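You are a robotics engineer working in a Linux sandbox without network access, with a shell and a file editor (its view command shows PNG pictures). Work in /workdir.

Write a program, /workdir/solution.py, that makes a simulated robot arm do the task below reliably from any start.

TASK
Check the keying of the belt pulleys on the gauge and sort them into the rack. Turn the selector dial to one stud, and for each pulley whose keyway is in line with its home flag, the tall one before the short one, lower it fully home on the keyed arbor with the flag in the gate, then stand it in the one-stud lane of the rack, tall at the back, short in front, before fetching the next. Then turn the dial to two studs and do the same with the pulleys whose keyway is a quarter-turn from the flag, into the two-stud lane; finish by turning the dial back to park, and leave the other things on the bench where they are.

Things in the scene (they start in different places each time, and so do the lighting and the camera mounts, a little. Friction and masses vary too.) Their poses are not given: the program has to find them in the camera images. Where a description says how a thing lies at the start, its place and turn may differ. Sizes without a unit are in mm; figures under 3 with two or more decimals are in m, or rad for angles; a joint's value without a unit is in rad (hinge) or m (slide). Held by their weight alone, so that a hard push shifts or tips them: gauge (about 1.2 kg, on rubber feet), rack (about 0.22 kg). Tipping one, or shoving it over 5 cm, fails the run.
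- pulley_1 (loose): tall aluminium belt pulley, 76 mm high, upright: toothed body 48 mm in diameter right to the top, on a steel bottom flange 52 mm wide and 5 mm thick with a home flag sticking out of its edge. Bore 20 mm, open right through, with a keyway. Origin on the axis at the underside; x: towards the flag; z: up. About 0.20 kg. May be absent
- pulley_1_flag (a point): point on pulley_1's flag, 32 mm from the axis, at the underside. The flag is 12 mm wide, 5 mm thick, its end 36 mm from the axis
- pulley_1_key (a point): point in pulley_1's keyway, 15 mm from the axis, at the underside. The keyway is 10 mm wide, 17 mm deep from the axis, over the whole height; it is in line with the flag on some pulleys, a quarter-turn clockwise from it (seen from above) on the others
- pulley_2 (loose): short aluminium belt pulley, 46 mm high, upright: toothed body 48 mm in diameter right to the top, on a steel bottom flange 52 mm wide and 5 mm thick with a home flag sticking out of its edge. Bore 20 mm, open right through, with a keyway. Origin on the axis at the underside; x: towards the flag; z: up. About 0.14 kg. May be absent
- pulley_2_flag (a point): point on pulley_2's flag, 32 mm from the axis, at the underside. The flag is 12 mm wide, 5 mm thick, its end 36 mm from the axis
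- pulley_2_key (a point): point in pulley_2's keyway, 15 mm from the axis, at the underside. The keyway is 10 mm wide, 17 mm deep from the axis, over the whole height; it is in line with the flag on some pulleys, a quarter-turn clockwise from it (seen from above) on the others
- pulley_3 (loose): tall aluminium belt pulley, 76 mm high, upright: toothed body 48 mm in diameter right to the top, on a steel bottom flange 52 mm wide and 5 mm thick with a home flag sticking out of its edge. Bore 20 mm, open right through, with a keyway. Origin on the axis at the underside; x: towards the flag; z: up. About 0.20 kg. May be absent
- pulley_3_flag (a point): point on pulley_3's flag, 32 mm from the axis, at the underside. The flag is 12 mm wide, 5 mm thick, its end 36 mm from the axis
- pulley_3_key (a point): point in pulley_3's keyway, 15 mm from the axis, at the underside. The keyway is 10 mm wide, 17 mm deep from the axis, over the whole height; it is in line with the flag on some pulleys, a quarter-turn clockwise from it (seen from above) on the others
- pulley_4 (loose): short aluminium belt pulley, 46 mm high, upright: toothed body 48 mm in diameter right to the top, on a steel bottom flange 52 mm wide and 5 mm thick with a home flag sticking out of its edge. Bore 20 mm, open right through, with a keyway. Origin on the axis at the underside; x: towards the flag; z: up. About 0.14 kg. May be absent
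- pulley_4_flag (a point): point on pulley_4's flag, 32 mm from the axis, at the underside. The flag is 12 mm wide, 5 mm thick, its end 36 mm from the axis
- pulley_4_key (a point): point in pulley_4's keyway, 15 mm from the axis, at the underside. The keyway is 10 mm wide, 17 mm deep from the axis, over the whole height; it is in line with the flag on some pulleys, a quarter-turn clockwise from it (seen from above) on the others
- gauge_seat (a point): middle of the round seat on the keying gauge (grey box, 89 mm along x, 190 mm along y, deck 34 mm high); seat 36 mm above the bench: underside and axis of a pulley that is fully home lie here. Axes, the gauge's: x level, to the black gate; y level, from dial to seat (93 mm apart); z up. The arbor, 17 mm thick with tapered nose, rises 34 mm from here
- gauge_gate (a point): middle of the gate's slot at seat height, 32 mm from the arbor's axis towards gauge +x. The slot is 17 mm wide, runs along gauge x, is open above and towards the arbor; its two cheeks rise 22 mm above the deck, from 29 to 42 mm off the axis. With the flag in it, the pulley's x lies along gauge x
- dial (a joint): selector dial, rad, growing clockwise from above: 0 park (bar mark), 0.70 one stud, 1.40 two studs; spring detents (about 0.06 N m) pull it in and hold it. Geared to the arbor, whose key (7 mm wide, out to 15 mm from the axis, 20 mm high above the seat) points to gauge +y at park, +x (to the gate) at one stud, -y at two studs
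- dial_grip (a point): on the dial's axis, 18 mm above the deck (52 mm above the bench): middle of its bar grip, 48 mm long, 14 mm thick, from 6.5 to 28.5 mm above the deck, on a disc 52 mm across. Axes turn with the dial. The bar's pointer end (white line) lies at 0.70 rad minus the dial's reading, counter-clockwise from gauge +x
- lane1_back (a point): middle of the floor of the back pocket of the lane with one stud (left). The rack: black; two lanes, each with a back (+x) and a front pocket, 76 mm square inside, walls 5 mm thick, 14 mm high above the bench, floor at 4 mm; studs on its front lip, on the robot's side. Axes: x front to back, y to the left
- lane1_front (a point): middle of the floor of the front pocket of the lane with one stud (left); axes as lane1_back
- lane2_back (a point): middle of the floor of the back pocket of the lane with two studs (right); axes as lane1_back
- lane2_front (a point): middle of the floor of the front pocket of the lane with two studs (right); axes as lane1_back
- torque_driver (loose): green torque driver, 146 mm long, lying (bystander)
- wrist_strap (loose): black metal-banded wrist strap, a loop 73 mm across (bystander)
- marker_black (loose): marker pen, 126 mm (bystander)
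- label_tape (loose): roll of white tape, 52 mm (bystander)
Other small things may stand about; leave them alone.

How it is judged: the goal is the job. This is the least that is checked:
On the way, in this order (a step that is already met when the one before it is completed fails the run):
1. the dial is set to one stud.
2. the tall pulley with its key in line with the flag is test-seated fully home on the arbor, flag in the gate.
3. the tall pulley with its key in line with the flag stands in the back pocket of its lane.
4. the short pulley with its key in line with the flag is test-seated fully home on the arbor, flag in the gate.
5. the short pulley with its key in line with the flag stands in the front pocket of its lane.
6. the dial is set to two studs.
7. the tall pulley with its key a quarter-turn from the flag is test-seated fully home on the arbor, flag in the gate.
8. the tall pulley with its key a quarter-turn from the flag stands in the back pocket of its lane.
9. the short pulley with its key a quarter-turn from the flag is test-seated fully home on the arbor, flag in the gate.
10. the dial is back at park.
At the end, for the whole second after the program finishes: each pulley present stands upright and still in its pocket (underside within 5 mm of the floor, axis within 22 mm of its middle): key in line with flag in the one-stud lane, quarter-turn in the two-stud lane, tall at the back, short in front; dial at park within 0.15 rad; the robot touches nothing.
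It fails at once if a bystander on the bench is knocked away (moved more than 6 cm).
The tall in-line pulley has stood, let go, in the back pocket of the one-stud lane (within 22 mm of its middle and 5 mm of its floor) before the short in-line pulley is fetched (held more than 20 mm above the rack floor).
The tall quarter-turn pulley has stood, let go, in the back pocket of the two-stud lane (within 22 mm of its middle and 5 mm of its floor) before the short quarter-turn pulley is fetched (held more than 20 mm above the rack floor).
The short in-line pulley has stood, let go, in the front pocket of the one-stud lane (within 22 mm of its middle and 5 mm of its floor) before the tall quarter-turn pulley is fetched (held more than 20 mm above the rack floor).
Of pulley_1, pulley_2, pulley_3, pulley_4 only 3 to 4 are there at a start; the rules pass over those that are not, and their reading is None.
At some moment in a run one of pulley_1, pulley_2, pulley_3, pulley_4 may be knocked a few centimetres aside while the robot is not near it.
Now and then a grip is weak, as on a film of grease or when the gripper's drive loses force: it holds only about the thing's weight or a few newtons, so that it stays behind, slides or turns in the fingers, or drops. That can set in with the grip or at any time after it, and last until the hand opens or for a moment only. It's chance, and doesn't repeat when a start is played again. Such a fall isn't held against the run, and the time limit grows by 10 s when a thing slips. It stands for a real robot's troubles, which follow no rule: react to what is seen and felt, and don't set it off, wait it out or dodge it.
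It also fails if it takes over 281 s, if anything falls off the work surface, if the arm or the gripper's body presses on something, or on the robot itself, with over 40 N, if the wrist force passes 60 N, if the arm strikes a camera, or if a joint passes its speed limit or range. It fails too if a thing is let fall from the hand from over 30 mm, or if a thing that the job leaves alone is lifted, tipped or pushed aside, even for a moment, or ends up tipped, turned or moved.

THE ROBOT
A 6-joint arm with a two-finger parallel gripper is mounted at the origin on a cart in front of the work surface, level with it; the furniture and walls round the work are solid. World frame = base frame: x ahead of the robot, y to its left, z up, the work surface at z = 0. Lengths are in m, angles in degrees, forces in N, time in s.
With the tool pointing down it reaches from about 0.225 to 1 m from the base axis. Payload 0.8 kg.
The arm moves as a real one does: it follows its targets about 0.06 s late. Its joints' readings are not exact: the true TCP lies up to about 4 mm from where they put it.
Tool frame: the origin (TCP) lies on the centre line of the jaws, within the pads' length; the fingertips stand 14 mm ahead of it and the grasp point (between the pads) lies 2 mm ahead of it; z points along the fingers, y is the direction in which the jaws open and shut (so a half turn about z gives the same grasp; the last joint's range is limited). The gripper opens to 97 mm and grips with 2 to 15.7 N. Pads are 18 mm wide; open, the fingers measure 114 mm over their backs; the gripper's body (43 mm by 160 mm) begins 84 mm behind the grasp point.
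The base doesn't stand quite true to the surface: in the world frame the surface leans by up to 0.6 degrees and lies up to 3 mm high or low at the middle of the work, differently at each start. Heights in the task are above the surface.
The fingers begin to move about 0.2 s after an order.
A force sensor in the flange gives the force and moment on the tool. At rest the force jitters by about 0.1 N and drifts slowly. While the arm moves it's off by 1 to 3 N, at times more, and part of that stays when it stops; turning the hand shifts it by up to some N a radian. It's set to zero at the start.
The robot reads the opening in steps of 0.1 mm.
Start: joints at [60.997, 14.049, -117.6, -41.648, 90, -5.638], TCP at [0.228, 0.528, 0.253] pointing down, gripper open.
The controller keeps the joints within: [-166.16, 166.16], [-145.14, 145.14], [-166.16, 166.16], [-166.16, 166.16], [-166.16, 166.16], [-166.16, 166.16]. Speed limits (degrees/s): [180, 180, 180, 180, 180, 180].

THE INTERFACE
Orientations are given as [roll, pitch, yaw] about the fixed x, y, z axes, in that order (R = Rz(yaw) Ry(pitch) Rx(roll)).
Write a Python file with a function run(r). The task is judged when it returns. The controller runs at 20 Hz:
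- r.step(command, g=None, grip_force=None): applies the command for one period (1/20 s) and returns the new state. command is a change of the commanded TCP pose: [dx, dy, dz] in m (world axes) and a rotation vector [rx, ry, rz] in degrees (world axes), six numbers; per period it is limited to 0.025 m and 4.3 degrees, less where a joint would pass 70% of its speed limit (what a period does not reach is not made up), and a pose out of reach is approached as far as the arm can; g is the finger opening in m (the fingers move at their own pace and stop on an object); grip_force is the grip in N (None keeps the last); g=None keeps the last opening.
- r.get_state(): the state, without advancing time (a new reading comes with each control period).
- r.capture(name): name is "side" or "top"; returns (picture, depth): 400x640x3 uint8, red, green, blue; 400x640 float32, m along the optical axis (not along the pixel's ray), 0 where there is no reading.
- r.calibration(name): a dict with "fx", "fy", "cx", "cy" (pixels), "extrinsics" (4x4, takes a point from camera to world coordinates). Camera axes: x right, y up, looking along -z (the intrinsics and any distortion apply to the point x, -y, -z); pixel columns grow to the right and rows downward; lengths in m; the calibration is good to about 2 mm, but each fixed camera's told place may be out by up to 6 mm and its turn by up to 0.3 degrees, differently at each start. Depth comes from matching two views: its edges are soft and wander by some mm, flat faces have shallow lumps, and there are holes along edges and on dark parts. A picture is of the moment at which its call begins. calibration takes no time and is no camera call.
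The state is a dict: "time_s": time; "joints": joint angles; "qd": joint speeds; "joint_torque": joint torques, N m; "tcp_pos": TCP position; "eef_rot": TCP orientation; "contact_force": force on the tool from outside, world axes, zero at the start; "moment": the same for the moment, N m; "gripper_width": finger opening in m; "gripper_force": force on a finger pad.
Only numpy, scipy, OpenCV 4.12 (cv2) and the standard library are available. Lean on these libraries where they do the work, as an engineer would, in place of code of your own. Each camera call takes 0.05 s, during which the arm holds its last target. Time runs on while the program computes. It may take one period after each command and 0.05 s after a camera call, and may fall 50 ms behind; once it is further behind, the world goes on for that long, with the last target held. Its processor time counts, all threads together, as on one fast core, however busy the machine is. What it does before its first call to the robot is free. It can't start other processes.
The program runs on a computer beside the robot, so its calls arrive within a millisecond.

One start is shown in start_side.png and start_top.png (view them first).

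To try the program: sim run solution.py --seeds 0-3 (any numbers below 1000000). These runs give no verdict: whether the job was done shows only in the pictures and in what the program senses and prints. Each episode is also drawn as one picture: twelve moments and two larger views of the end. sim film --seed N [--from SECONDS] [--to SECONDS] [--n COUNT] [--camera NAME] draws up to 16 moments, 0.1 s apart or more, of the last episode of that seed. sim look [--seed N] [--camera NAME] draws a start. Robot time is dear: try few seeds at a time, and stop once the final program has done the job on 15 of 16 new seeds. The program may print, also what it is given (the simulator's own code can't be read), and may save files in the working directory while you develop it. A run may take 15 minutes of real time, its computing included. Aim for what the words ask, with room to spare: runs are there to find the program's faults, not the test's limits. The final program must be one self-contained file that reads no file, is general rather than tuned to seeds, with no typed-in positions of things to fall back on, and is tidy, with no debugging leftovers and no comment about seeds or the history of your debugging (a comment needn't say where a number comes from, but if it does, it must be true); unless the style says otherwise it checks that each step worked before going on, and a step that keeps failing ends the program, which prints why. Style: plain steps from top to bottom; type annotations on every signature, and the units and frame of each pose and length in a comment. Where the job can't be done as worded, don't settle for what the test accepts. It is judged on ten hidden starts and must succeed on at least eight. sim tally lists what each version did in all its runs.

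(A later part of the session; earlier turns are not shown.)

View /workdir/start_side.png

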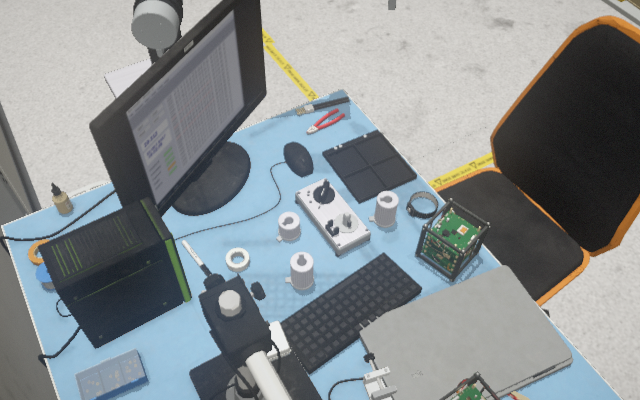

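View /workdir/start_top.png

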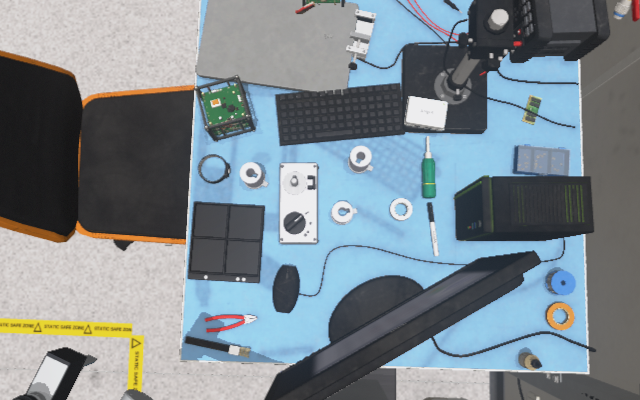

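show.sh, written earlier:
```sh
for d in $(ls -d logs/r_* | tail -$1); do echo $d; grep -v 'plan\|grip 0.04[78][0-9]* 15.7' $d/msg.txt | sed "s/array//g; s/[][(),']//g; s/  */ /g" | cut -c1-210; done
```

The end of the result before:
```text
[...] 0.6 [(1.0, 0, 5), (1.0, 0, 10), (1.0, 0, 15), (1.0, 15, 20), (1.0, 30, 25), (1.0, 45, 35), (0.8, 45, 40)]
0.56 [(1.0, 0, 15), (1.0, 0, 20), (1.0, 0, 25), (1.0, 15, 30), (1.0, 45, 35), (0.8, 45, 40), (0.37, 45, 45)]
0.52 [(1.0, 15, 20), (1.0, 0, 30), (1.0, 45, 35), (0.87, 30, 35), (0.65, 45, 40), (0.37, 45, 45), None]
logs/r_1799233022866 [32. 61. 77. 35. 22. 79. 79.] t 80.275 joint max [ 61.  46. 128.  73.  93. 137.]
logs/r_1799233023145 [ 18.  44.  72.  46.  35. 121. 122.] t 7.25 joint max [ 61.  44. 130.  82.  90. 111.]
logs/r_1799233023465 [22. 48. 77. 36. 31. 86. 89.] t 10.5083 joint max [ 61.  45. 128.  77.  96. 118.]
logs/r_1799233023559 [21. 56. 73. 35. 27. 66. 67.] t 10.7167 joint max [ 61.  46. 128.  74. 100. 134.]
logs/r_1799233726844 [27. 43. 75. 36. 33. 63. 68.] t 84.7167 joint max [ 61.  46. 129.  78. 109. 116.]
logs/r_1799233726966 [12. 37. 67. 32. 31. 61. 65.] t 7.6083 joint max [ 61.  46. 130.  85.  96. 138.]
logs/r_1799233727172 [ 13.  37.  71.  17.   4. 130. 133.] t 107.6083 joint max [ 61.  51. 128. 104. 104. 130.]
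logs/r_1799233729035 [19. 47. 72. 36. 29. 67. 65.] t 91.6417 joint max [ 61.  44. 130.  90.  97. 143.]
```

```bash
cd /workdir && cat part1.py
```

```bash
cd /workdir && cat part2.py; cat tail.py; cat show.sh
```

```text
"""Check the keying of the belt pulleys on the gauge and sort them into the rack.

Units: metres, radians, newtons, seconds, unless a comment says otherwise.
Frames:
  world - the robot's base frame, as its joint readings give it.
  bench - z = 0 on the work surface, x and y as the top camera sees them. Every pose is in
          this frame unless a comment says otherwise; Arm maps it to the world frame.
A "pose" is (x, y, yaw): a place on the bench and a turn, counter-clockwise from above.
"""
from __future__ import annotations

from copy import copy
from dataclasses import dataclass
from functools import cache
from typing import Any, Callable

import cv2
import numpy as np
from scipy.ndimage import gaussian_filter, map_coordinates, maximum_filter
from scipy.optimize import linear_sum_assignment
from scipy.spatial import cKDTree
from scipy.spatial.transform import Rotation

Array = np.ndarray

# Pulley, m, own frame (origin on the axis at the underside, x towards the flag).
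TALL, SHORT = 0.076, 0.046
BODY_R, FLANGE_R, BORE_R = 0.024, 0.026, 0.010
KEYWAY_HALF, KEYWAY_END = 0.005, 0.017
FLAG_HALF, FLAG_END, FLAG_TOP = 0.006, 0.036, 0.005

# Gauge, m, own frame (origin on the arbor's axis, x to the gate); heights above the bench.
DECK_BOX = (-0.0345, 0.0505, -0.1390, 0.0470)  # inside the bevel: x from, x to, y from, y to
DECK_Z, SEAT_Z, KEY_TOP_Z, ARBOR_TOP_Z = 0.034, 0.036, 0.056, 0.070
DIAL_XY = np.array([0.0, -0.093])
DISC_R, DISC_Z = 0.026, 0.038
BAR_THICKNESS, BAR_TOP_Z = 0.014, 0.0625
PARK, ONE_STUD, TWO_STUDS = 0.0, 0.70, 1.40  # dial readings, rad, clockwise

# Rack, m, own frame (origin between the four pockets, x to the back); heights above the bench.
RACK_BOX = (-0.0995, 0.0835, -0.0835, 0.0835)  # x from, x to, y from, y to
STUDS_XY = np.array([[-0.0915, 0.0405], [-0.0915, -0.0335], [-0.0915, -0.0475]])
STUD_R, STUD_Z = 0.0045, 0.016
POCKET_OFFSET, FLOOR_Z, WALL_Z = 0.0405, 0.004, 0.014


class Failure(Exception):
    """A step that cannot be done; the message says why."""


# ---------------------------------------------------------------- plane geometry

def wrap(angle: Any) -> Any:
    """The angle(s), rad, brought into [-pi, pi)."""
    return (angle + np.pi) % (2 * np.pi) - np.pi


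def heading(angle: Any) -> Array:
    """Unit vector(s) in the xy plane at the angle(s), rad."""
    return np.stack([np.cos(angle), np.sin(angle)], -1)


def turned(xy: Array, angle: float) -> Array:
    """Points (..., 2) turned counter-clockwise about the origin by the angle, rad."""
    c, s = np.cos(angle), np.sin(angle)
    return xy @ np.array([[c, s], [-s, c]])


def to_bench(pose: Array, xy: Array) -> Array:
    """Points (..., 2), m, from the frame of a thing at this pose to the bench frame."""
    return turned(xy, pose[2]) + pose[:2]


def to_local(pose: Array, xy: Array) -> Array:
    """Points (..., 2), m, from the bench frame to the frame of a thing at this pose."""
    return turned(xy - pose[:2], -pose[2])


def at_height(xy: Array, z: Any) -> Array:
    """Points (..., 2) given the height(s) z, m."""
    return np.concatenate([xy, np.broadcast_to(z, xy.shape[:-1])[..., None]], -1)


def grid(centre: Array, half: float, pitch: float) -> Array:
    """Square grid (n, n, 2) of points round a centre; all in m."""
    ticks = np.arange(-round(half / pitch), round(half / pitch) + 1) * pitch
    return np.stack(np.meshgrid(ticks, ticks, indexing="ij"), -1) + centre


def in_box(xy: Array, box: tuple[float, ...], grow: float = 0.0) -> Array:
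    """Which points lie in the box (x from, x to, y from, y to) grown by `grow`; m, one frame."""
    x, y = xy[..., 0], xy[..., 1]
    return (x > box[0] - grow) & (x < box[1] + grow) & (y > box[2] - grow) & (y < box[3] + grow)


# An outline has rows (x, y, z, nx, ny): a point, m, in the thing's own frame, and the
# direction from the bright side of the edge to the dark side.

def arc(centre: Array, radius: float, z: float, sign: int, gap: float = 0.0) -> Array:
    """Outline of a circle, bright inside if sign is +1, left open within `gap` rad of +x."""
    out = heading(np.linspace(gap, 2 * np.pi - gap, int(radius * 2500), endpoint=gap > 0))
    return np.c_[at_height(centre + radius * out, z), sign * out]


def segment(start: tuple[float, float], end: tuple[float, float], z: float) -> Array:
    """Outline of a straight edge that is bright on its left."""
    along = np.subtract(end, start)
    length = np.linalg.norm(along)
    xy = np.linspace(start, end, int(np.clip(length / 0.001, 3, 40)))
    return np.c_[at_height(xy, z), np.tile(turned(along / length, -np.pi / 2), (len(xy), 1))]


def box_outline(box: tuple[float, ...], z: float, sign: int) -> Array:
    """Outline of a box's top, bright inside if sign is +1."""
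    corners = [(box[0], box[2]), (box[1], box[2]), (box[1], box[3]), (box[0], box[3])][::sign]
    return np.vstack([segment(corners[i - 1], corners[i], z) for i in range(4)])


def face_outline(z: float) -> Array:
    """Outline of a pulley's top face at height z, m, with the keyway towards +x."""
    near, far, half = BORE_R + 0.0005, KEYWAY_END - 0.0015, KEYWAY_HALF
    return np.vstack([arc(np.zeros(2), BODY_R, z, 1), arc(np.zeros(2), BORE_R, z, -1, 0.8),
                      segment((near, half), (far, half), z),
                      segment((far, -half), (near, -half), z)])


# ---------------------------------------------------------------- cameras

class Camera:
    """A fixed camera, its latest pictures, and its pose in the bench frame."""

    def __init__(self, robot: Any, name: str) -> None:
        self.robot, self.name = robot, name
        told = robot.calibration(name)
        self.focal = np.array([told["fx"], -told["fy"]])  # pixels
        self.centre = np.array([told["cx"], told["cy"]])  # pixels
        self.pose = np.array(told["extrinsics"], float)  # 4x4, camera to bench once levelled
        self.capture()
        self.levelling = self.find_bench()  # 4x4, bench to world
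        self.pose = np.linalg.inv(self.levelling) @ self.pose
        self.project_depth()

    def capture(self) -> None:
        """Take a picture and its depth."""
        picture, depth = self.robot.capture(self.name)
        self.red, self.blue = picture[..., 0].astype(np.float32), picture[..., 2].astype(np.float32)
        self.blueness = (self.blue - self.red) / (self.blue + 20)
        self.depth = cv2.medianBlur(depth, 3)  # m, 0 in holes
        self.project_depth()

    def project_depth(self) -> None:
        """Give each pixel a point (NaN in holes) and a height (holes filled from nearby); m."""
        pixels = np.indices(self.depth.shape)[::-1].transpose(1, 2, 0)
        rays = at_height((pixels - self.centre) / self.focal, -1.0)
        depth = np.where(self.depth > 0, self.depth, np.nan)
        self.points = (rays * depth[..., None]) @ self.pose[:3, :3].T + self.pose[:3, 3]
        z = self.points[..., 2]
        filled = maximum_filter(np.nan_to_num(z, nan=-1.0), 5)
        self.heights = np.where(np.isnan(z), filled, z).astype(np.float32)

    def find_bench(self) -> Array:
        """Fit a plane to the blue mat; return the 4x4 that takes z = 0 onto it."""
        mat = (self.blueness > 0.12) & (np.abs(self.points[..., 2]) < 0.03)
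        points = self.points[cv2.erode(mat.astype(np.uint8), np.ones((7, 7))) > 0]
        if len(points) < 2000:
            raise Failure(f"the {self.name} camera does not see the bench")
        self.mat_red, self.mat_blue = np.median(self.red[mat]), np.median(self.blue[mat])
        self.mat_blueness = float(np.median(self.blueness[mat]))
        middle = points.mean(0)
        self.middle = middle[:2]  # m, of the visible mat
        slope = np.linalg.lstsq((points - middle)[:, :2], (points - middle)[:, 2], rcond=None)[0]
        frame = np.eye(4)
        frame[:3, :3] = Rotation.from_rotvec([slope[1], -slope[0], 0.0]).as_matrix()
        frame[:3, 3] = middle - frame[:3, :3] @ at_height(middle[:2], 0.0)
        return frame

    def sample(self, image: Array, points: Array) -> Array:
        """The image's values where these points (..., 3), m, appear."""
        local = (points - self.pose[:3, 3]) @ self.pose[:3, :3]
        pixels = local[..., :2] / -local[..., 2:] * self.focal + self.centre
        return map_coordinates(image.astype(np.float32, copy=False),
                               [pixels[..., 1], pixels[..., 0]], order=1)

    def along_ray(self, point: Array, z: Any) -> Array:
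        """The xy, m, at which the line of sight through a point passes the height(s) z."""
        eye = self.pose[:3, 3]
        return eye[:2] + np.multiply.outer((z - eye[2]) / (point[2] - eye[2]), point[:2] - eye[:2])

    def profiles(self, outline: Array, pose: Array, steps: Array) -> Array:
        """Brightness across an outline at this pose, at `steps`, m, from each of its points."""
        xy = outline[:, None, :2] + steps[:, None] * outline[:, None, 3:]
        return self.sample(self.red, at_height(to_bench(pose, xy), outline[:, 2:3]))

    def contrast(self, outline: Array, pose: Array) -> float:
        """How well an outline at this pose lies on edges in the picture, from -1 to 1."""
        bright, dark = self.profiles(outline, pose, np.array([-0.002, 0.002])).T
        return float(np.tanh((bright - dark) / 40).mean())

    def fit(self, outline: Array, pose: Array, reaches: tuple[float, ...]) -> Array:
        """Move a pose until its outline lies on the edges found within each reach, m, in turn."""
        for reach in reaches:
            steps = np.arange(-reach, reach + 1e-6, 0.0005)
            fall = np.maximum(-np.diff(self.profiles(outline, pose, steps)), 0)
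            strength = np.sqrt(np.clip(fall.sum(1) / 50, 0, 1))
            offset = (fall ** 2 @ (steps[1:] - 0.00025)) / ((fall ** 2).sum(1) + 1e-6)
            normals = turned(outline[:, 3:], pose[2])
            swings = (turned(outline[:, :2], np.pi / 2) * outline[:, 3:]).sum(1)
            slopes, change = np.c_[normals, swings], np.zeros(3)
            for _ in range(4):  # least squares, reweighted against stray edges
                weight = strength / np.hypot(1, (offset - slopes @ change) / 0.0015)
                change = np.linalg.lstsq(slopes * weight[:, None], offset * weight, rcond=None)[0]
            pose = pose + change
        return pose

    def find_near(self, outline: Array, pose: Array, reach: float) -> Array:
        """Pose of an outline that lies within `reach`, m, of a pose and is turned much the same."""
        trials = at_height(grid(pose[:2], reach, 0.003).reshape(-1, 2), pose[2])
        pose = max(trials, key=lambda trial: self.contrast(outline, trial))
        return self.fit(outline, pose, (0.005, 0.003, 0.003))

    def search(self, mask: Array, weights: Callable[[Array], Array], outline: Array) -> Array:
        """Pose of a thing, from a mask that covers it, a pattern of weights and its outline."""
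        area = grid(self.middle, 0.55, 0.005)
        flat = self.sample(mask, at_height(area, outline[0, 2]))
        patch = grid(np.zeros(2), 0.17, 0.005)
        peaks = []
        for yaw in np.radians(np.arange(-180, 180, 6)):
            score = cv2.filter2D(flat, -1, weights(turned(patch, -yaw)).astype(np.float32))
            peaks.append((score.max(), *area.reshape(-1, 2)[score.argmax()], yaw))
        pose = self.fit(outline, np.array(max(peaks)[1:]), (0.010, 0.006, 0.004))
        return self.find_near(outline, pose, 0.009)

    def pale(self) -> Array:
        """Which pixels show bare metal or white paint, lit or in shadow."""
        return (self.red > 0.7 * self.mat_red) & (self.blueness < self.mat_blueness / 2)


# ---------------------------------------------------------------- the scene

DECK_OUTLINE = box_outline(DECK_BOX, DECK_Z, 1)
GAUGE_OUTLINE = np.vstack([DECK_OUTLINE, arc(DIAL_XY, DISC_R, DISC_Z, -1)])
RACK_OUTLINE = box_outline(RACK_BOX, WALL_Z - 0.004, -1)
STUDS_OUTLINE = np.vstack([arc(stud, STUD_R, STUD_Z, 1) for stud in STUDS_XY])
RIM_READS_LOW = 0.008  # m: the depth's soft edges put a narrow rim about this much too low
HEIGHT_SLACK = 0.014  # m, just under half the difference between tall and short


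@dataclass
class Face:
    """The top face of an upright pulley, as the cameras see it."""
    point: Array  # m, its middle
    key: float  # rad, direction of the keyway


@dataclass
class Pulley:
    height: float  # m, TALL or SHORT
    xy: Array  # m, of the axis
    base: float  # m, of the underside above the bench
    key: float  # rad, direction of the keyway
    quarter: bool = False  # the keyway is a quarter-turn clockwise from the flag
    seen: bool = True  # it stood upright at the last look

    @property
    def flag(self) -> float:
        """Direction of the flag, rad."""
        return self.key + self.quarter * np.pi / 2

    def __str__(self) -> str:
        size = "tall" if self.height == TALL else "short"
        return f"the {size} {'quarter-turn' if self.quarter else 'in-line'} pulley"


class Scene:
    """What the cameras show while the arm is out of the way."""

    def __init__(self, robot: Any) -> None:
        self.top, self.side = Camera(robot, "top"), Camera(robot, "side")
        self.gauge = self.find_gauge()  # pose
        self.rack = self.find_rack()  # pose
        self.align_side_camera()
        self.dial = self.read_dial()  # rad
        self.pulleys = []
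        for face in self.find_faces():
            height = min((TALL, SHORT), key=lambda h: self.misfit(face, h))
            if self.misfit(face, height) < HEIGHT_SLACK:
                self.pulleys.append(Pulley(height, *self.stand(face, height), face.key))
        self.classify_pulleys()

    def update(self) -> None:
        """Look again, keeping track of which pulley is which."""
        self.top.capture()
        self.side.capture()
        self.gauge = self.top.find_near(GAUGE_OUTLINE, self.gauge, 0.021)
        self.rack = self.top.find_near(RACK_OUTLINE, self.rack, 0.021)
        if self.top.contrast(GAUGE_OUTLINE, self.gauge) < 0.6:
            self.gauge = self.find_gauge()
        if self.top.contrast(RACK_OUTLINE, self.rack) < 0.5:
            self.rack = self.find_rack()
        self.dial = self.read_dial()
        faces = self.find_faces()
        # The root favours one long move over several short ones.
        cost = np.array([[np.linalg.norm(face.point[:2] - p.xy) ** 0.5
                          + 100 * (self.misfit(face, p.height) > HEIGHT_SLACK)
                          for face in faces] for p in self.pulleys])
        for pulley in self.pulleys:
            pulley.seen = False
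        for i, j in zip(*linear_sum_assignment(cost)):
            if cost[i, j] < 100:
                pulley = self.pulleys[i]
                pulley.xy, pulley.base = self.stand(faces[j], pulley.height)
                pulley.key, pulley.seen = faces[j].key, True

    def find_gauge(self) -> Array:
        """Pose of the gauge: a pale box of the deck's height with a dark disc on it."""
        def weights(xy: Array) -> Array:
            disc = np.linalg.norm(xy - DIAL_XY, axis=-1) < DISC_R
            return 2.0 * (in_box(xy, DECK_BOX) & ~disc) - in_box(xy, DECK_BOX, 0.016) - disc

        deck = self.top.pale() & (np.abs(self.top.heights - DECK_Z) < 0.022)
        pose = self.top.search(deck, weights, GAUGE_OUTLINE)
        if self.top.contrast(GAUGE_OUTLINE, pose) < 0.5:
            raise Failure("the gauge was not found")
        return pose

    def find_rack(self) -> Array:
        """Pose of the rack: a low dark box with three bright studs along its front."""
        def weights(xy: Array) -> Array:
            return 3.0 * in_box(xy, RACK_BOX) - 2.0 * in_box(xy, RACK_BOX, 0.012)

        top = self.top
        tray = (top.red < 0.85 * top.mat_red) & (top.blue < 0.65 * top.mat_blue)
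        box = top.search(tray & (np.abs(top.heights - 0.006) < 0.018), weights, RACK_OUTLINE)

        # The box is nearly square, so the studs decide which side is the front.
        offset = np.array([np.mean(RACK_BOX[:2]), 0.0])
        middle = to_bench(box, offset)
        poses = [top.find_near(RACK_OUTLINE, np.r_[middle - turned(offset, yaw), yaw], 0.012)
                 for yaw in wrap(box[2] + np.radians([0, 90, 180, 270]))]
        pose = max(poses, key=lambda trial: top.contrast(STUDS_OUTLINE, trial))
        LOG("rack", [round(top.contrast(STUDS_OUTLINE, p), 2) for p in poses], round(top.contrast(RACK_OUTLINE, pose), 2))
        if top.contrast(RACK_OUTLINE, pose) < 0.5 or top.contrast(STUDS_OUTLINE, pose) < 0.4:
            raise Failure("the rack was not found")
        return pose

    def align_side_camera(self) -> None:
        """Shift the side camera so that it sees the gauge's deck where the top camera does."""
        pose = self.side.find_near(DECK_OUTLINE, self.gauge, 0.027)
        self.side.pose[:2, 3] += self.gauge[:2] - pose[:2]
        self.side.project_depth()

    def read_dial(self) -> float:
        """The dial's reading, rad, from the white line on its bar; near a detent, the detent's."""
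        readings = np.arange(-0.5, 1.9, 0.01)
        lines = heading(ONE_STUD - readings)[:, None] * np.linspace(0.008, 0.019, 12)[:, None]
        points = at_height(to_bench(self.gauge, DIAL_XY + lines), BAR_TOP_Z)
        brightness = self.top.sample(self.top.red, points).mean(1)
        reading = float(readings[gaussian_filter(brightness, 8).argmax()])
        detent = min((PARK, ONE_STUD, TWO_STUDS), key=lambda d: abs(d - reading))
        return detent if abs(detent - reading) < 0.15 else reading

    def find_faces(self) -> list[Face]:
        """Every pulley's top face: a pale ring that stands well above the bench or the deck."""
        top, heights = self.top, self.top.heights
        on_gauge = in_box(to_local(self.gauge, top.points[..., :2]), DECK_BOX, 0.008)
        raised = top.pale() & (heights > 0.027 + DECK_Z * on_gauge) & (heights < 0.16)
        area = grid(self.gauge[:2], 0.4, 0.002)
        radius = np.linalg.norm(grid(np.zeros(2), 0.036, 0.002), axis=-1)
        ring, moat = (radius > 0.012) & (radius < 0.022), (radius > 0.029) & (radius < 0.036)
        score = cv2.filter2D(top.sample(raised, at_height(area, TALL)), -1,
                             (ring / ring.sum() - moat / moat.sum()).astype(np.float32))
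        faces: list[Face] = []
        for xy in area[(score > 0.4) & (score == maximum_filter(score, 19))]:
            rim = xy + 0.017 * heading(np.linspace(0, 2 * np.pi, 40))
            z = np.percentile(top.sample(heights, at_height(rim, TALL)), 65) + RIM_READS_LOW
            face = self.measure_face(top.along_ray(at_height(xy, TALL), z), z)
            if face and all(np.linalg.norm(face.point - f.point) > BODY_R for f in faces):
                faces.append(face)
        return faces

    def measure_face(self, xy: Array, z: float) -> Face | None:
        """Fit a top face near (xy, z), m, in both cameras; None if there is no such face."""
        top, side = self.top, self.side
        rings = np.vstack([arc(np.zeros(2), BODY_R, z, 1), arc(np.zeros(2), BORE_R, z, -1)])
        trials = at_height(grid(xy, 0.008, 0.002).reshape(-1, 2), 0.0)
        xy = max(trials, key=lambda trial: top.contrast(rings, trial))[:2]
        angles = np.radians(np.arange(0, 360, 4))
        spokes = xy + heading(angles)[:, None] * np.linspace(0.012, 0.016, 5)[:, None]
        brightness = top.sample(top.red, at_height(spokes, z)).mean(1)
        key = angles[gaussian_filter(brightness, 3, mode="wrap").argmin()]
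        pose = top.fit(face_outline(z), np.r_[xy, key], (0.003, 0.003, 0.003))
        top_contrast = top.contrast(face_outline(z), pose)
        rim = at_height(pose[:2] + (BODY_R - 0.004) * heading(angles), z)
        if top_contrast < 0.3 or top.sample(top.pale(), rim).mean() < 0.8:
            return None

        # The face's height is where the top camera's line of sight meets it in the side camera.
        first = at_height(pose[:2], z)

        def agreement(trial: float) -> float:
            seen = side.contrast(face_outline(trial), np.r_[top.along_ray(first, trial), pose[2]])
            return seen - ((trial - first[2]) / 0.03) ** 2

        z = max(z + np.arange(-0.016, 0.016, 0.001), key=agreement)
        pose = np.r_[top.along_ray(first, z), pose[2]]
        other = side.fit(face_outline(z), pose, (0.003, 0.003, 0.003))
        side_contrast = side.contrast(face_outline(z), other)
        if top_contrast + max(side_contrast, 0) < 0.75:
            return None
        key = pose[2] + (side_contrast > 0.5) * np.clip(wrap(other[2] - pose[2]), -0.2, 0.2) / 2
        return Face(at_height(pose[:2], z), float(wrap(key)))

    def on_arbor(self, xy: Array) -> bool:
        """Whether a pulley with its axis at xy, m, has the arbor in its bore."""
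        return bool(np.linalg.norm(xy - self.gauge[:2]) < BORE_R)

    def stand(self, face: Face, height: float) -> tuple[Array, float]:
        """Axis xy and underside height, m, of a pulley of this height that shows this face."""
        xy, base = face.point[:2], face.point[2] - height
        if self.on_arbor(xy):
            base = SEAT_Z if base < SEAT_Z + 0.007 else min(base, ARBOR_TOP_Z)
        elif in_box(to_local(self.gauge, xy), DECK_BOX):
            base = DECK_Z
        else:
            base = FLOOR_Z if in_box(to_local(self.rack, xy), RACK_BOX) else 0.0
        return self.top.along_ray(face.point, base + height), base

    def misfit(self, face: Face, height: float) -> float:
        """How far, m, the face is from the top of a pulley of this height standing there."""
        return abs(self.stand(face, height)[1] + height - face.point[2])

    def flag_match(self, pulley: Pulley, angles: Array) -> Array:
        """For each direction, rad, how much better the pictures fit with the flag there than bare."""
        z = pulley.base + FLAG_TOP
        area = grid(pulley.xy, 0.046, 0.001)
        match = np.zeros(len(angles))
        for camera in (self.top, self.side):
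            points = at_height(area, z)
            grey = np.clip(1 - camera.sample(camera.blueness, points) / camera.mat_blueness, 0, 1)
            grey *= camera.sample(camera.red, points) > 0.55 * camera.mat_red
            # The body hides the band of this plane from its foot to behind its top.
            behind = camera.along_ray(at_height(pulley.xy, pulley.base + pulley.height), z) - pulley.xy
            share = np.clip((area - pulley.xy) @ behind / (behind @ behind), 0, 1)
            body = np.linalg.norm(area - pulley.xy - share[..., None] * behind, axis=-1) < FLANGE_R
            bare = gaussian_filter(body.astype(np.float32), 2.0)
            visible = camera.sample(camera.heights, points) < pulley.base + pulley.height + 0.02
            for i, angle in enumerate(angles):
                flag = in_box(turned(area - pulley.xy, -angle), (0, FLAG_END, -FLAG_HALF, FLAG_HALF))
                model = gaussian_filter((body | flag).astype(np.float32), 2.0)
                match[i] += (((grey - bare) ** 2 - (grey - model) ** 2) * visible).sum()
        return match

    def flag_direction(self, pulley: Pulley) -> float:
        """Direction of the flag, rad: from the keyway, sharpened by the flag where it shows."""
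        if pulley.base > FLOOR_Z:  # a grey flag does not show against the gauge
            return pulley.flag
        degrees = np.arange(-8.0, 8.1, 1.0)
        match = self.flag_match(pulley, pulley.flag + np.radians(degrees)) - 0.15 * degrees ** 2
        return pulley.flag + np.radians(degrees[match.argmax()])

    def obstacles(self, without: Pulley | None) -> Array:
        """Points (n, 3), m, on everything that stands on the bench except the given pulley."""
        clouds = []
        for camera in (self.top, self.side):
            smooth = cv2.morphologyEx(camera.depth, cv2.MORPH_GRADIENT, np.ones((3, 3))) < 0.04
            clouds.append(camera.points[smooth & (camera.points[..., 2] > 0.012)])
        points = np.vstack(clouds)
        # The hand has to come close to the dial, arbor and gate, so only their deck counts.
        on_deck = in_box(to_local(self.gauge, points[:, :2]), DECK_BOX, 0.01)
        points[on_deck & (points[:, 2] > DECK_Z) & (points[:, 2] < ARBOR_TOP_Z + 0.01), 2] = DECK_Z
        if without:
            points = points[np.linalg.norm(points[:, :2] - without.xy, axis=1) > BODY_R + 0.014]
        return points

    def classify_pulleys(self) -> None:
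        """Tell the in-line pulleys from the quarter-turn ones; two of one height always differ."""
        if not 3 <= len(self.pulleys) <= 4:
            raise Failure(f"{len(self.pulleys)} pulleys were found instead of 3 or 4")
        for height in (TALL, SHORT):
            group = [p for p in self.pulleys if p.height == height]
            if len(group) > 2:
                raise Failure("three pulleys seem to have the same height")
            match = [self.flag_match(p, p.key + np.array([0, np.pi / 2])) for p in group]
            for i, kind in zip(*linear_sum_assignment(match, maximize=True)):
                group[i].quarter = bool(kind)
```

```text

# ---------------------------------------------------------------- the hand and its room

# Arm, m: shoulder height, three links, the wrist's sideways offset, wrist to grasp point.
SHOULDER_Z, UPPER_ARM, FOREARM, WRIST_LINK = 0.2455, 0.49055, 0.40893, 0.14755
WRIST_SIDE, TOOL = 0.05648, 0.1991
GRASP_AHEAD, TIP_AHEAD = 0.002, 0.012  # m: TCP to grasp point, grasp point to fingertips
MAX_YAW = np.radians(135)  # keeps the last joint within its range over the work
FULL_GRIP = 15.7  # N
PULLEY_OPENING = 0.068  # m
TRAVEL_Z = 0.165  # m, of the grasp point: the empty hand clears a tall pulley on the arbor
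# The hand waits here, m, where it hides nothing, or further off if its shadow is in the way.
LOOKOUT, FAR_LOOKOUT = np.array([0.46, 0.52, 0.18]), np.array([0.18, 0.58, 0.20])
# The white plate on top of the gripper's body, m: half its sizes; height above the grasp point.
PLATE_BOX, PLATE_RISE = (-0.0205, 0.0205, -0.076, 0.076), 0.163
RATE = 20  # control periods per second


@dataclass(frozen=True, eq=False)
class Hand:
    """Pose of the hand. The jaws always open level; the tool leans about their axis."""
    point: Array  # m, the grasp point
    yaw: float  # rad, direction in which the wrist leans, square to the jaws' axis
    lean: float  # rad, from upright

    def rotation(self) -> Rotation:
        """Tool frame to bench frame."""
        return Rotation.from_euler("xyz", [np.pi, self.lean, self.yaw])

    def jaws(self) -> Array:
        """Unit vector along which the jaws open."""
        return at_height(heading(self.yaw + np.pi / 2), 0.0)

    def at(self, z: float) -> Hand:
        """The same pose with the grasp point at height z, m."""
        return Hand(at_height(self.point[:2], z), self.yaw, self.lean)

    def up(self, rise: float) -> Hand:
        """The same pose raised by `rise`, m."""
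        return self.at(self.point[2] + rise)

    def moved(self, shift: Array, turn: float = 0.0) -> Hand:
        """The pose shifted by a vector, m, and turned about the vertical, rad."""
        return Hand(self.point + shift, self.yaw + turn, self.lean)

    def polar(self) -> Array:
        """The pose about the robot's base: radius, m; azimuth, rad; z, m; yaw and lean, rad."""
        x, y, z = self.point
        return np.array([np.hypot(x, y), np.arctan2(y, x), z, self.yaw, self.lean])


def arm_spheres(hand: Hand) -> tuple[Array, Array, Array]:
    """The arm and the hand as rows of spheres: centres, radii and the gaps wanted; m."""
    across, jaws, forward = hand.rotation().as_matrix().T
    wrist = hand.point - TOOL * forward
    azimuth = np.arctan2(wrist[1], wrist[0]) - np.arcsin(WRIST_SIDE / np.hypot(*wrist[:2]))
    out, left = at_height(heading(np.array([azimuth, azimuth + np.pi / 2])), 0.0)
    link = np.cross(forward, left)
    motor = wrist - WRIST_SIDE * left - WRIST_LINK * link / np.linalg.norm(link)
    reach, rise = motor @ out, motor[2] - SHOULDER_Z
    span = np.hypot(reach, rise)
    pitch = np.arctan2(rise, reach) + np.arccos(
        min((UPPER_ARM ** 2 + span ** 2 - FOREARM ** 2) / (2 * UPPER_ARM * span), 1.0))
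    upper_arm = UPPER_ARM * (np.cos(pitch) * out + [0, 0, np.sin(pitch)])
    elbow = upper_arm + [0, 0, SHOULDER_Z]
    rods = [  # from, to, radius, wanted gap
        (elbow + 0.012 * left, motor + 0.012 * left, 0.031, 0.030),
        (motor - 0.03 * left, motor + 0.05 * left, 0.035, 0.030),
        (motor + WRIST_SIDE * left, wrist, 0.035, 0.030)]
    for side in (0.068, 0.097):
        rods.append((elbow + side * left - 0.6 * upper_arm, elbow + side * left, 0.033, 0.022))
    for back in (0.100, 0.140):
        body = hand.point - back * forward
        rods.append((body - 0.07 * jaws, body + 0.07 * jaws, 0.028, 0.020))
    for side, edge in ((1, 1), (1, -1), (-1, 1), (-1, -1)):
        finger = hand.point + side * (PULLEY_OPENING / 2 + 0.004) * jaws + edge * 0.005 * across
        rods.append((finger + 0.008 * forward, finger - 0.08 * forward, 0.004, 0.014))
    starts, ends, radii, wanted = map(np.array, zip(*rods))
    return np.linspace(starts, ends, 20), radii, wanted


def choose(plans: list[list[Hand]], obstacles: Array) -> list[Hand]:
    """The sequence of poses with the most room; among equals the least leaning and turning."""
    waiting_arm = cKDTree(arm_spheres(Hand(LOOKOUT, 0.0, 0.0))[0].reshape(-1, 3))
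    others = np.isinf(waiting_arm.query(obstacles, distance_upper_bound=0.07)[0])
    tree = cKDTree(obstacles[others], balanced_tree=False)

    @cache
    def room(hand: Hand) -> float:
        """The least gap as a share of the gap wanted there, at most 1."""
        centres, radii, wanted = arm_spheres(hand)
        gaps = tree.query(centres, distance_upper_bound=0.07)[0] - radii
        return min((gaps / wanted).min(), 1.0)

    def effort(plan: list[Hand]) -> float:
        return 0.35 * abs(plan[0].lean) + 0.03 * sum(abs(hand.yaw) for hand in plan)

    best, best_score = None, -np.inf
    for plan in sorted((p for p in plans if all(abs(h.yaw) < MAX_YAW for h in p)), key=effort):
        needed = max(best_score + effort(plan), 0.0)
        if needed < 1 and all(room(hand) > needed for hand in plan):
            best, best_score = plan, min(map(room, plan)) - effort(plan)
    if best is None:
        raise Failure("the arm has no room to reach the next thing")
    LOG("plan", [(h.point.round(3), round(np.degrees(h.yaw)), round(np.degrees(h.lean)), round(room(h), 2)) for h in best])
    return best


def smooth(time: Array) -> Array:
    """The share of a move done at these shares of its duration, starting and ending at rest."""
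    time = np.clip(time, 0, 1)
    return time * time * (3 - 2 * time)


class Arm:
    """Moves the hand in the bench frame and reads its senses."""

    def __init__(self, robot: Any, levelling: Array) -> None:
        self.robot = robot
        self.tilt, self.origin = levelling[:3, :3], levelling[:3, 3].copy()  # bench to world
        self.state = robot.get_state()
        self.opening, self.grip_force = self.width(), FULL_GRIP  # m, N
        self.zero = np.zeros(3)  # N, world: the force reading when nothing is touched
        self.sent_position = np.array(self.state["tcp_pos"])  # m, world
        self.sent_rotation = Rotation.from_euler("xyz", self.state["eef_rot"], degrees=True)
        self.hand = Hand(self.point(), np.radians(self.state["eef_rot"][2]), 0.0)  # as commanded

    def point(self) -> Array:
        """Where the grasp point is measured to be, m."""
        rotation = Rotation.from_euler("xyz", self.state["eef_rot"], degrees=True)
        world = self.state["tcp_pos"] + rotation.apply([0, 0, GRASP_AHEAD])
        return (world - self.origin) @ self.tilt

    def force(self) -> Array:
        """Force on the hand since the last tare, N, world axes."""
        return self.state["contact_force"] - self.zero

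    def width(self) -> float:
        """Finger opening, m."""
        return self.state["gripper_width"]

    def holding(self) -> bool:
        """Whether the fingers are stopped by a pulley's body."""
        return abs(self.width() - 2 * BODY_R) < 0.003

    def firm(self) -> bool:
        """Whether the fingers hold a pulley with most of their force."""
        return self.holding() and self.state["gripper_force"] > 0.6 * FULL_GRIP

    def command(self, hand: Hand) -> None:
        """Aim at a pose for one control period."""
        rotation = Rotation.from_matrix(self.tilt) * hand.rotation()
        position = self.tilt @ hand.point + self.origin - rotation.apply([0, 0, GRASP_AHEAD])
        change = np.r_[position - self.sent_position,
                       (rotation * self.sent_rotation.inv()).as_rotvec(degrees=True)]
        self.state = self.robot.step(change.tolist(), self.opening, self.grip_force)
        self.hand, self.sent_position, self.sent_rotation = hand, position, rotation

    def wait(self, seconds: float) -> Array:
        """Hold still; return the mean force meanwhile, N."""
        forces = []
        for _ in range(round(seconds * RATE)):
            self.command(self.hand)
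            forces.append(self.force())
        return np.mean(forces, 0)

    def tare(self) -> None:
        """Come to rest and take the force felt there as zero."""
        self.wait(0.1)
        self.zero = self.zero + self.wait(0.15)

    def shift_frame(self, shift: Array) -> None:
        """Move the bench frame's origin by a vector, m, without moving the hand."""
        self.origin += self.tilt @ shift
        self.hand = self.hand.moved(-shift)

    def move(self, *goals: Hand, speed: float = 0.44,
             stop: Callable[[], bool] = lambda: False) -> bool:
        """Go through the poses at a peak speed, m/s, rounding the corners; False if stopped.

        Level moves bend round the robot's base, which keeps the forearm high.
        """
        poses = np.array([hand.polar() for hand in (self.hand, *goals)])
        legs = np.diff(poses, axis=0)
        outward, swing, rise, yaw, lean = legs.T
        length = np.linalg.norm([outward, swing * np.maximum(poses[1:, 0], poses[:-1, 0]), rise], axis=0)
        # Peak rates stay under the controller's limits, which drop whatever exceeds them.
        seconds = np.max([1.5 * length / speed, np.sqrt(6 * length / 1.6), np.full(len(legs), 0.2),
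                          1.5 * np.hypot(yaw, 1.5 * lean) / 1.35, 1.5 * abs(yaw - swing) / 1.8], 0)
        overlaps = np.minimum(0.3 * np.minimum(seconds[1:], seconds[:-1]), 0.2)
        begins = np.r_[0, np.cumsum(seconds[:-1] - overlaps)]
        for period in range(int(np.ceil((begins[-1] + seconds[-1]) * RATE))):
            shares = smooth(((period + 1) / RATE - begins) / seconds)
            radius, azimuth, z, *angles = poses[0] + shares @ legs
            self.command(Hand(at_height(radius * heading(azimuth), z), *angles))
            if stop():
                return False
        return True

    def travel(self, goal: Hand) -> None:
        """Take the empty hand to a pose by way of the travelling height."""
        rise = [self.hand.at(TRAVEL_Z)] if self.hand.point[2] < TRAVEL_Z else []
        over = [goal.at(TRAVEL_Z)] if goal.point[2] < TRAVEL_Z else []
        self.move(*rise, *over, goal)

    def lower(self, z: float, speed: float, limit: float) -> bool:
        """Go straight down to height z, m, at `speed`, m/s; True if met by `limit`, N, first."""
        while self.hand.point[2] > z:
            self.command(self.hand.at(max(self.hand.point[2] - speed / RATE, z)))
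            if self.force()[2] > limit:
                self.command(self.hand.at(self.point()[2] + 0.0003))
                return True
        return False

    def open(self, opening: float) -> None:
        """Open the fingers to `opening`, m, and wait until they are nearly there."""
        self.opening = opening
        for _ in range(RATE):
            if self.width() > opening - 0.003:
                break
            self.command(self.hand)
        self.grip_force = FULL_GRIP

    def close(self, force: float) -> float:
        """Close the fingers with a force, N, and wait until they stop; return the opening, m."""
        self.opening, self.grip_force = 0.0, force
        self.wait(0.3)
        for _ in range(RATE):
            before = self.width()
            self.wait(0.1)
            if abs(self.width() - before) < 0.00025:
                break
        return self.width()

    def give(self, slack: float) -> Array:
        """A small level step, m, that yields to any sideways force beyond `slack`, N."""
        push = self.force()[:2]
        size = np.linalg.norm(push) + 1e-9
        return at_height(push / size * np.clip(0.00012 * (size - slack), 0, 0.0006), 0.0)


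def look(arm: Arm, scene: Scene) -> None:
    """Move the arm out of the cameras' way and look at the bench."""
    arm.travel(Hand(LOOKOUT, np.clip(arm.hand.yaw, -0.8, 0.8), 0.0))
    scene.update()
    if not all(pulley.seen for pulley in scene.pulleys):
        arm.travel(Hand(FAR_LOOKOUT, 0.8, 0.0))
        scene.update()
    LOG("look dial", round(scene.dial, 2), "gauge", (scene.gauge * [1000, 1000, 57.3]).round(1), [(str(p)[4:12], (p.xy * 1000).round(1), round(p.base, 3), round(np.degrees(wrap(p.flag - scene.gauge[2]))), int(p.seen)) for p in scene.pulleys])


# ---------------------------------------------------------------- the dial

TRIES = 6
BAR_GRIP_Z = BAR_TOP_Z - 0.002  # m, of the grasp point: the fingertips go 14 mm down the bar
OVER_BAR_Z = BAR_TOP_Z + 0.026  # m, of the grasp point
BAR_OPENING = 0.036  # m


def calibrate(arm: Arm, scene: Scene) -> None:
    """Learn how the arm's readings and the top camera disagree: xy by sight, z by touch."""
    dial = to_bench(scene.gauge, DIAL_XY)
    hand = Hand(at_height(dial, OVER_BAR_Z + 0.008), np.arctan2(dial[1], dial[0]), 0.0)
    arm.opening = 0.0
    arm.travel(hand)
    arm.wait(0.3)

    camera = copy(scene.top)  # the scene keeps its picture without the arm
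    camera.capture()
    measured = arm.point() + [0, 0, PLATE_RISE]
    outline = box_outline(PLATE_BOX, measured[2], 1)
    outline = outline[np.abs(outline[:, 1]) > 0.040]  # the wrist hides the middle
    pose = camera.find_near(outline, np.r_[measured[:2], hand.yaw], 0.021)
    if camera.contrast(outline, pose) < 0.5:
        raise Failure("the top camera does not see the gripper")
    arm.shift_frame(at_height(measured[:2] - pose[:2], 0.0))
    LOG("sight", camera.contrast(outline, pose), np.degrees(pose[2] - hand.yaw))

    arm.move(hand.at(OVER_BAR_Z))
    arm.tare()
    if not arm.lower(BAR_TOP_Z - 0.004, 0.012, 2.5):
        raise Failure("the fingertips did not meet the top of the dial's bar")
    too_high = arm.point()[2] - TIP_AHEAD - BAR_TOP_Z
    true_xy = camera.along_ray(at_height(pose[:2], measured[2]), measured[2] - too_high)
    arm.shift_frame(at_height(pose[:2] - true_xy, too_high))
    LOG("calibrated", ((arm.origin - scene.top.levelling[:3, 3]) * 1000).round(1))


def plan_turn(scene: Scene, reading: float) -> list[Hand]:
    """Hand poses that grip the dial's bar as it stands and as it will at this reading, rad."""
    point = at_height(to_bench(scene.gauge, DIAL_XY), BAR_GRIP_Z)
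    bar = scene.gauge[2] + ONE_STUD - np.array([scene.dial, reading])
    plans = [[Hand(point, yaw + half_turns * np.pi, lean) for yaw in bar]
             for half_turns in range(-2, 3) for lean in np.radians(np.arange(-20, 21, 5))]
    return choose(plans, scene.obstacles(None))


def straddle_bar(arm: Arm, hand: Hand) -> bool:
    """Come down to this pose with a finger on each side of the bar; False if they land on it."""
    arm.opening = BAR_OPENING
    if arm.hand.point[2] > TRAVEL_Z:
        arm.travel(hand.at(OVER_BAR_Z))
    else:
        arm.move(arm.hand.at(OVER_BAR_Z), hand.at(OVER_BAR_Z))
    arm.tare()
    return not arm.lower(hand.point[2], 0.04, 5.0)


def twist_bar(arm: Arm, yaw: float) -> bool:
    """Grip the bar lightly and turn the hand to a yaw, rad; True if the bar came all the way."""
    if arm.close(6.5) < BAR_THICKNESS - 0.002:
        return False
    start = arm.hand.yaw
    periods = int(RATE * (0.3 + 1.2 * abs(yaw - start)))
    for share in smooth(np.arange(1, periods + 1) / periods):
        slack = 2.0 + 4.0 * abs(arm.hand.yaw - start)  # N: the sensor's zero moves with the turn
        arm.command(arm.hand.moved(arm.give(slack), start + share * (yaw - start) - arm.hand.yaw))
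        if np.linalg.norm(arm.force()) > 30.0:
            return False
    arm.wait(0.2)
    LOG("twist", arm.width(), arm.force().round(1))
    return abs(arm.width() - BAR_THICKNESS) < 0.0008  # a bar left behind spreads the jaws


def set_dial(arm: Arm, scene: Scene, reading: float) -> None:
    """Turn the dial to a reading, rad, and check it by feel and in the camera."""
    for _ in range(TRIES):
        start, end = plan_turn(scene, reading)
        felt = straddle_bar(arm, start) and twist_bar(arm, end.yaw)
        arm.open(BAR_OPENING)
        look(arm, scene)
        if felt and scene.dial == reading:
            return
        print(f"The dial did not turn to {reading:.2f} rad.")
    raise Failure("the dial keeps failing to turn")


# ---------------------------------------------------------------- the pulleys

CARRY_GAP = 0.022  # m under a carried pulley, which may have slid down in the fingers
ARBOR_RISE, KEY_RISE = ARBOR_TOP_Z - SEAT_Z, KEY_TOP_Z - SEAT_Z  # m above the seat


def grip_height(pulley: Pulley) -> float:
    """Height of the grasp point above the underside, m; on the short one it clears the gate."""
    return pulley.height - (0.016 if pulley.height == TALL else 0.008)


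def pocket(scene: Scene, pulley: Pulley) -> Array:
    """Middle of the pulley's pocket, m: in-line on the left, tall at the back."""
    signs = np.array([1 if pulley.height == TALL else -1, -1 if pulley.quarter else 1])
    return to_bench(scene.rack, POCKET_OFFSET * signs)


def is_home(scene: Scene, pulley: Pulley) -> bool:
    """Whether the pulley was seen down on the seat with its flag towards the gate."""
    return (pulley.seen and scene.on_arbor(pulley.xy) and pulley.base == SEAT_Z
            and abs(wrap(pulley.flag - scene.gauge[2])) < np.radians(15))


def is_racked(scene: Scene, pulley: Pulley) -> bool:
    """Whether the pulley was seen standing in its pocket."""
    off_middle = turned(pulley.xy - pocket(scene, pulley), -scene.rack[2])
    return pulley.seen and np.abs(off_middle).max() < 0.0145  # the walls allow 12 mm each way


def plan_trip(scene: Scene, pulley: Pulley, via_seat: bool) -> list[Hand]:
    """Hand poses of one grip on a pulley: where it stands, on the seat if asked, in its pocket."""
    flag, above = scene.flag_direction(pulley), grip_height(pulley)
    plans = []
    for yaw in np.radians(np.arange(-90, 91, 15)):
        for lean in np.radians(np.arange(0, 51, 5)):
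            stops = [Hand(at_height(pulley.xy, pulley.base + above), yaw, lean)]
            if via_seat:
                stops.append(Hand(at_height(scene.gauge[:2], SEAT_Z + above),
                                  yaw + wrap(scene.gauge[2] - flag), lean))
            # The flag has most room in a pocket when it points at a corner.
            for corner in scene.rack[2] + np.radians([45, 135, 225, 315]):
                place = at_height(pocket(scene, pulley) - 0.002 * heading(corner), FLOOR_Z + above)
                plans.append(stops + [Hand(place, yaw + wrap(corner - flag), lean)])
    return choose(plans, scene.obstacles(pulley))


def close_on_pulley(arm: Arm) -> bool:
    """Close on the pulley between the fingers, afresh if the grip feels weak; True once firm."""
    for _ in range(TRIES):
        arm.close(FULL_GRIP)
        LOG("grip", arm.width(), round(arm.state["gripper_force"], 1), arm.force().round(1))
        if arm.firm() or not arm.holding():
            break
        print("The grip is weak.")
        arm.open(2 * BODY_R + 0.010)
    return arm.firm()


def fetch(arm: Arm, hand: Hand) -> bool:
    """Come down round a pulley and grip it; False if it is not where it was seen."""
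    arm.opening = PULLEY_OPENING
    arm.travel(hand.up(0.038))
    arm.tare()
    if arm.lower(hand.point[2], 0.05, 5.0) and arm.point()[2] > hand.point[2] + 0.005:
        return False
    return close_on_pulley(arm)


def set_down(arm: Arm, hand: Hand) -> bool:
    """Lower the pulley to this pose of the hand; True if it is felt to stand just there."""
    if arm.hand.point[2] > hand.point[2] + 0.030:
        arm.move(hand.up(0.030), speed=0.25)
    arm.tare()
    landed = arm.lower(hand.point[2] + 0.006, 0.04, 3.0) or arm.lower(hand.point[2] - 0.008, 0.02, 3.0)
    LOG("set down", (arm.point() * 1000).round(1), round(np.degrees(hand.yaw)), ((arm.point() - hand.point) * 1000).round(1), arm.force().round(1), arm.width())
    return landed and arm.holding() and arm.point()[2] < hand.point[2] + 0.004


def carry(arm: Arm, scene: Scene, pulley: Pulley, goal: Hand) -> bool:
    """Lift the gripped pulley clear of all in its way and take it over the goal; False if lost."""
    start = arm.hand
    way = np.linspace(start.point[:2], goal.point[:2], 30)
    tops = [p.base + p.height for p in scene.pulleys
            if p is not pulley and np.linalg.norm(way - p.xy, axis=1).min() < 0.085]
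    z = max([ARBOR_TOP_Z] + tops) + CARRY_GAP + grip_height(pulley)

    if scene.on_arbor(start.point[:2]):
        while arm.hand.point[2] < ARBOR_TOP_Z + grip_height(pulley) and arm.firm():
            arm.command(arm.hand.moved(arm.give(2.0)).up(0.0025))
    if not (arm.firm() and arm.move(arm.hand.at(z), speed=0.2, stop=lambda: not arm.firm())):
        print(f"The grip on {pulley} gave way.")
        if arm.holding():
            set_down(arm, start)
        return False
    if not arm.move(goal.at(z), speed=0.28, stop=lambda: not arm.holding()):
        print(f"{pulley} dropped on the way.".capitalize())
    return arm.holding()


def press(arm: Arm, z: float) -> float:
    """Lower until stopped, yielding sideways; z, m, is the hand's height with the pulley home.

    Returns how far, m, the hand went down under load, as when the fingers slide on the pulley.
    """
    heights, loaded = [arm.point()[2]], 0.0
    while arm.hand.point[2] > z - 0.006 and arm.holding() and len(heights) < 8 * RATE:
        load = arm.force()[2]
        stalled = len(heights) > 12 and heights[-12] - heights[-1] < 0.0003
        if load > 3.0 and (stalled or heights[-1] < z + 0.004):
            break
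        fastest = 0.002 if heights[-1] > z + ARBOR_RISE + 0.006 else 0.001  # m per period
        down = np.clip(fastest * (4.0 - load) / 3, -0.0002, fastest)
        arm.command(arm.hand.moved(arm.give(0.8)).up(-down))
        heights.append(arm.point()[2])
        loaded += (load > 2.0) * (heights[-2] - heights[-1])
    return loaded


def insert(arm: Arm, home: Hand) -> bool:
    """Lower the pulley over the arbor, searching where it is blocked; True if felt to be home."""
    shifts = [0.004 * heading(home.yaw + angle) for angle in np.radians([0, 180, 90, 270])]
    turns = list(np.radians([4, -4, 8, -8, 12, -12]))
    arm.tare()
    loaded = press(arm, home.point[2])
    while arm.holding() and (left := arm.point()[2] - home.point[2]) > KEY_RISE - 0.004:
        LOG("blocked", ((arm.point() - home.point) * 1000).round(1), round(np.degrees(arm.hand.yaw - home.yaw), 1), arm.force().round(1), arm.width())
        clear = arm.hand.up(0.003)
        if left > ARBOR_RISE - 0.004 and shifts:  # on the arbor's nose
            arm.move(clear, home.at(clear.point[2]).moved(at_height(shifts.pop(0), 0.0)))
        elif left <= ARBOR_RISE - 0.004 and turns:  # on the key or the gate
            arm.move(clear, Hand(clear.point, home.yaw + turns.pop(0), home.lean))
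        else:
            return False
        loaded += press(arm, home.point[2])
    LOG("press", ((arm.point() - home.point) * 1000).round(1), round(loaded * 1000, 1), arm.force().round(1), arm.width())
    at_seat = abs(arm.point()[2] - home.point[2]) < 0.004 and arm.force()[2] > 3.0
    return arm.holding() and at_seat and loaded < 0.010


def seat(arm: Arm, scene: Scene, pulley: Pulley, start: Hand, home: Hand) -> bool:
    """Take the gripped pulley from `start` to `home` on the arbor; True if felt to be fully home."""
    if not carry(arm, scene, pulley, home):
        return False
    if insert(arm, home):
        arm.open(2 * BODY_R + 0.008)  # lets it settle flat on the seat
        arm.wait(0.5)
        return True
    print(f"{pulley} was not felt to go home.".capitalize())
    # Let go on the arbor's nose it would topple, so it goes back to where it stood.
    on_nose = arm.point()[2] > home.point[2] + ARBOR_RISE - 0.006
    if on_nose and arm.holding() and carry(arm, scene, pulley, start):
        set_down(arm, start)
    return False


def sort_pulley(arm: Arm, scene: Scene, pulley: Pulley, tested: bool = False) -> None:
    """Test-seat a pulley unless that is done, then stand it in its pocket; check it and retry."""
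    for _ in range(TRIES):
        if not pulley.seen:
            raise Failure(f"{pulley} is not standing upright anywhere in sight")
        reading = TWO_STUDS if pulley.quarter else ONE_STUD
        if not tested and scene.dial != reading:
            set_dial(arm, scene, reading)

        start, *home, end = plan_trip(scene, pulley, via_seat=not tested)
        held = fetch(arm, start)
        if held and not tested:
            tested = seat(arm, scene, pulley, start, *home)
            held = tested and close_on_pulley(arm)
        placed = held and carry(arm, scene, pulley, end) and set_down(arm, end)
        arm.open(PULLEY_OPENING)

        look(arm, scene)
        tested = tested or is_home(scene, pulley)
        if placed and is_racked(scene, pulley):
            print(f"{pulley} is tested and racked.".capitalize())
            return
        print(f"{pulley} is not racked yet.".capitalize())
    raise Failure(f"{pulley} keeps failing to " + ("stand in its pocket" if tested else "go home"))


def restore_rack(arm: Arm, scene: Scene) -> None:
    """Put back any pulley that has been knocked out of its pocket."""
    for pulley in scene.pulleys:
        if not is_racked(scene, pulley):
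            sort_pulley(arm, scene, pulley, tested=True)


# ---------------------------------------------------------------- the job

def do_job(robot: Any) -> None:
    """The whole job, from the first look to the last check."""
    scene = Scene(robot)
    arm = Arm(robot, scene.top.levelling)
    calibrate(arm, scene)

    for quarter, reading in ((False, ONE_STUD), (True, TWO_STUDS)):
        set_dial(arm, scene, reading)
        lane = [pulley for pulley in scene.pulleys if pulley.quarter == quarter]
        for pulley in sorted(lane, key=lambda p: -p.height):
            sort_pulley(arm, scene, pulley)

    restore_rack(arm, scene)
    set_dial(arm, scene, PARK)
    restore_rack(arm, scene)


def run(r: Any) -> None:
    """Entry point: do the job, or say why it had to stop."""
    cv2.setNumThreads(1)
    try:
        do_job(r)
        print("Done: every pulley is tested and racked, and the dial is at park.")
    except Failure as failure:
        print(f"Stopped: {failure}.")


import pickle as _pk, time as _tm, traceback as _tb, os as _os
np.set_printoptions(suppress=True, linewidth=250, legacy='1.25')
_R = None
def LOG(*a):
    t = _R.get_state()['time_s']
    line = f"{t:6.1f} [{_tm.time()-_R.t0:4.0f}] " + " ".join(map(str, a))
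    open(_R.dir + '/msg.txt', 'a').write(line + '\n')
class _Rec:
    def __init__(s, r):
        s.r = r; s.log = []; s.n = 0; s.t0 = _tm.time(); s.dir = f'/workdir/logs/r_{int(s.t0*1000)}'; _os.makedirs(s.dir)
        _pk.dump({n: r.calibration(n) for n in ('top', 'side')}, open(s.dir + '/cal.pk', 'wb'))
    def step(s, c, g=None, f=None):
        st = s.r.step(c, g, f); s.log.append(dict(st, c=c, g=g, f=f, wall=_tm.time() - s.t0))
        if len(s.log) % 1000 == 0: s.save()
        return st
    def save(s): _pk.dump(s.log, open(s.dir + '/log.pk', 'wb'))
    def get_state(s): return s.r.get_state()
    def calibration(s, n): return s.r.calibration(n)
    def capture(s, n):
        o = s.r.capture(n); _pk.dump((s.r.get_state()['time_s'], n, o), open(s.dir + f'/c{s.n:03d}.pk', 'wb')); s.n += 1; return o
_run = run
def run(r):
    global _R
    _R = _Rec(r); print(_R.dir)
    try: _run(_R)
    except Exception: print(_tb.format_exc())
    finally: _R.save(); print('wall', round(_tm.time() - _R.t0))
for d in $(ls -d logs/r_* | tail -$1); do echo $d; grep -v 'plan\|grip 0.04[78][0-9]* 15.7' $d/msg.txt | sed "s/array//g; s/[][(),']//g; s/  */ /g" | cut -c1-210; done
```

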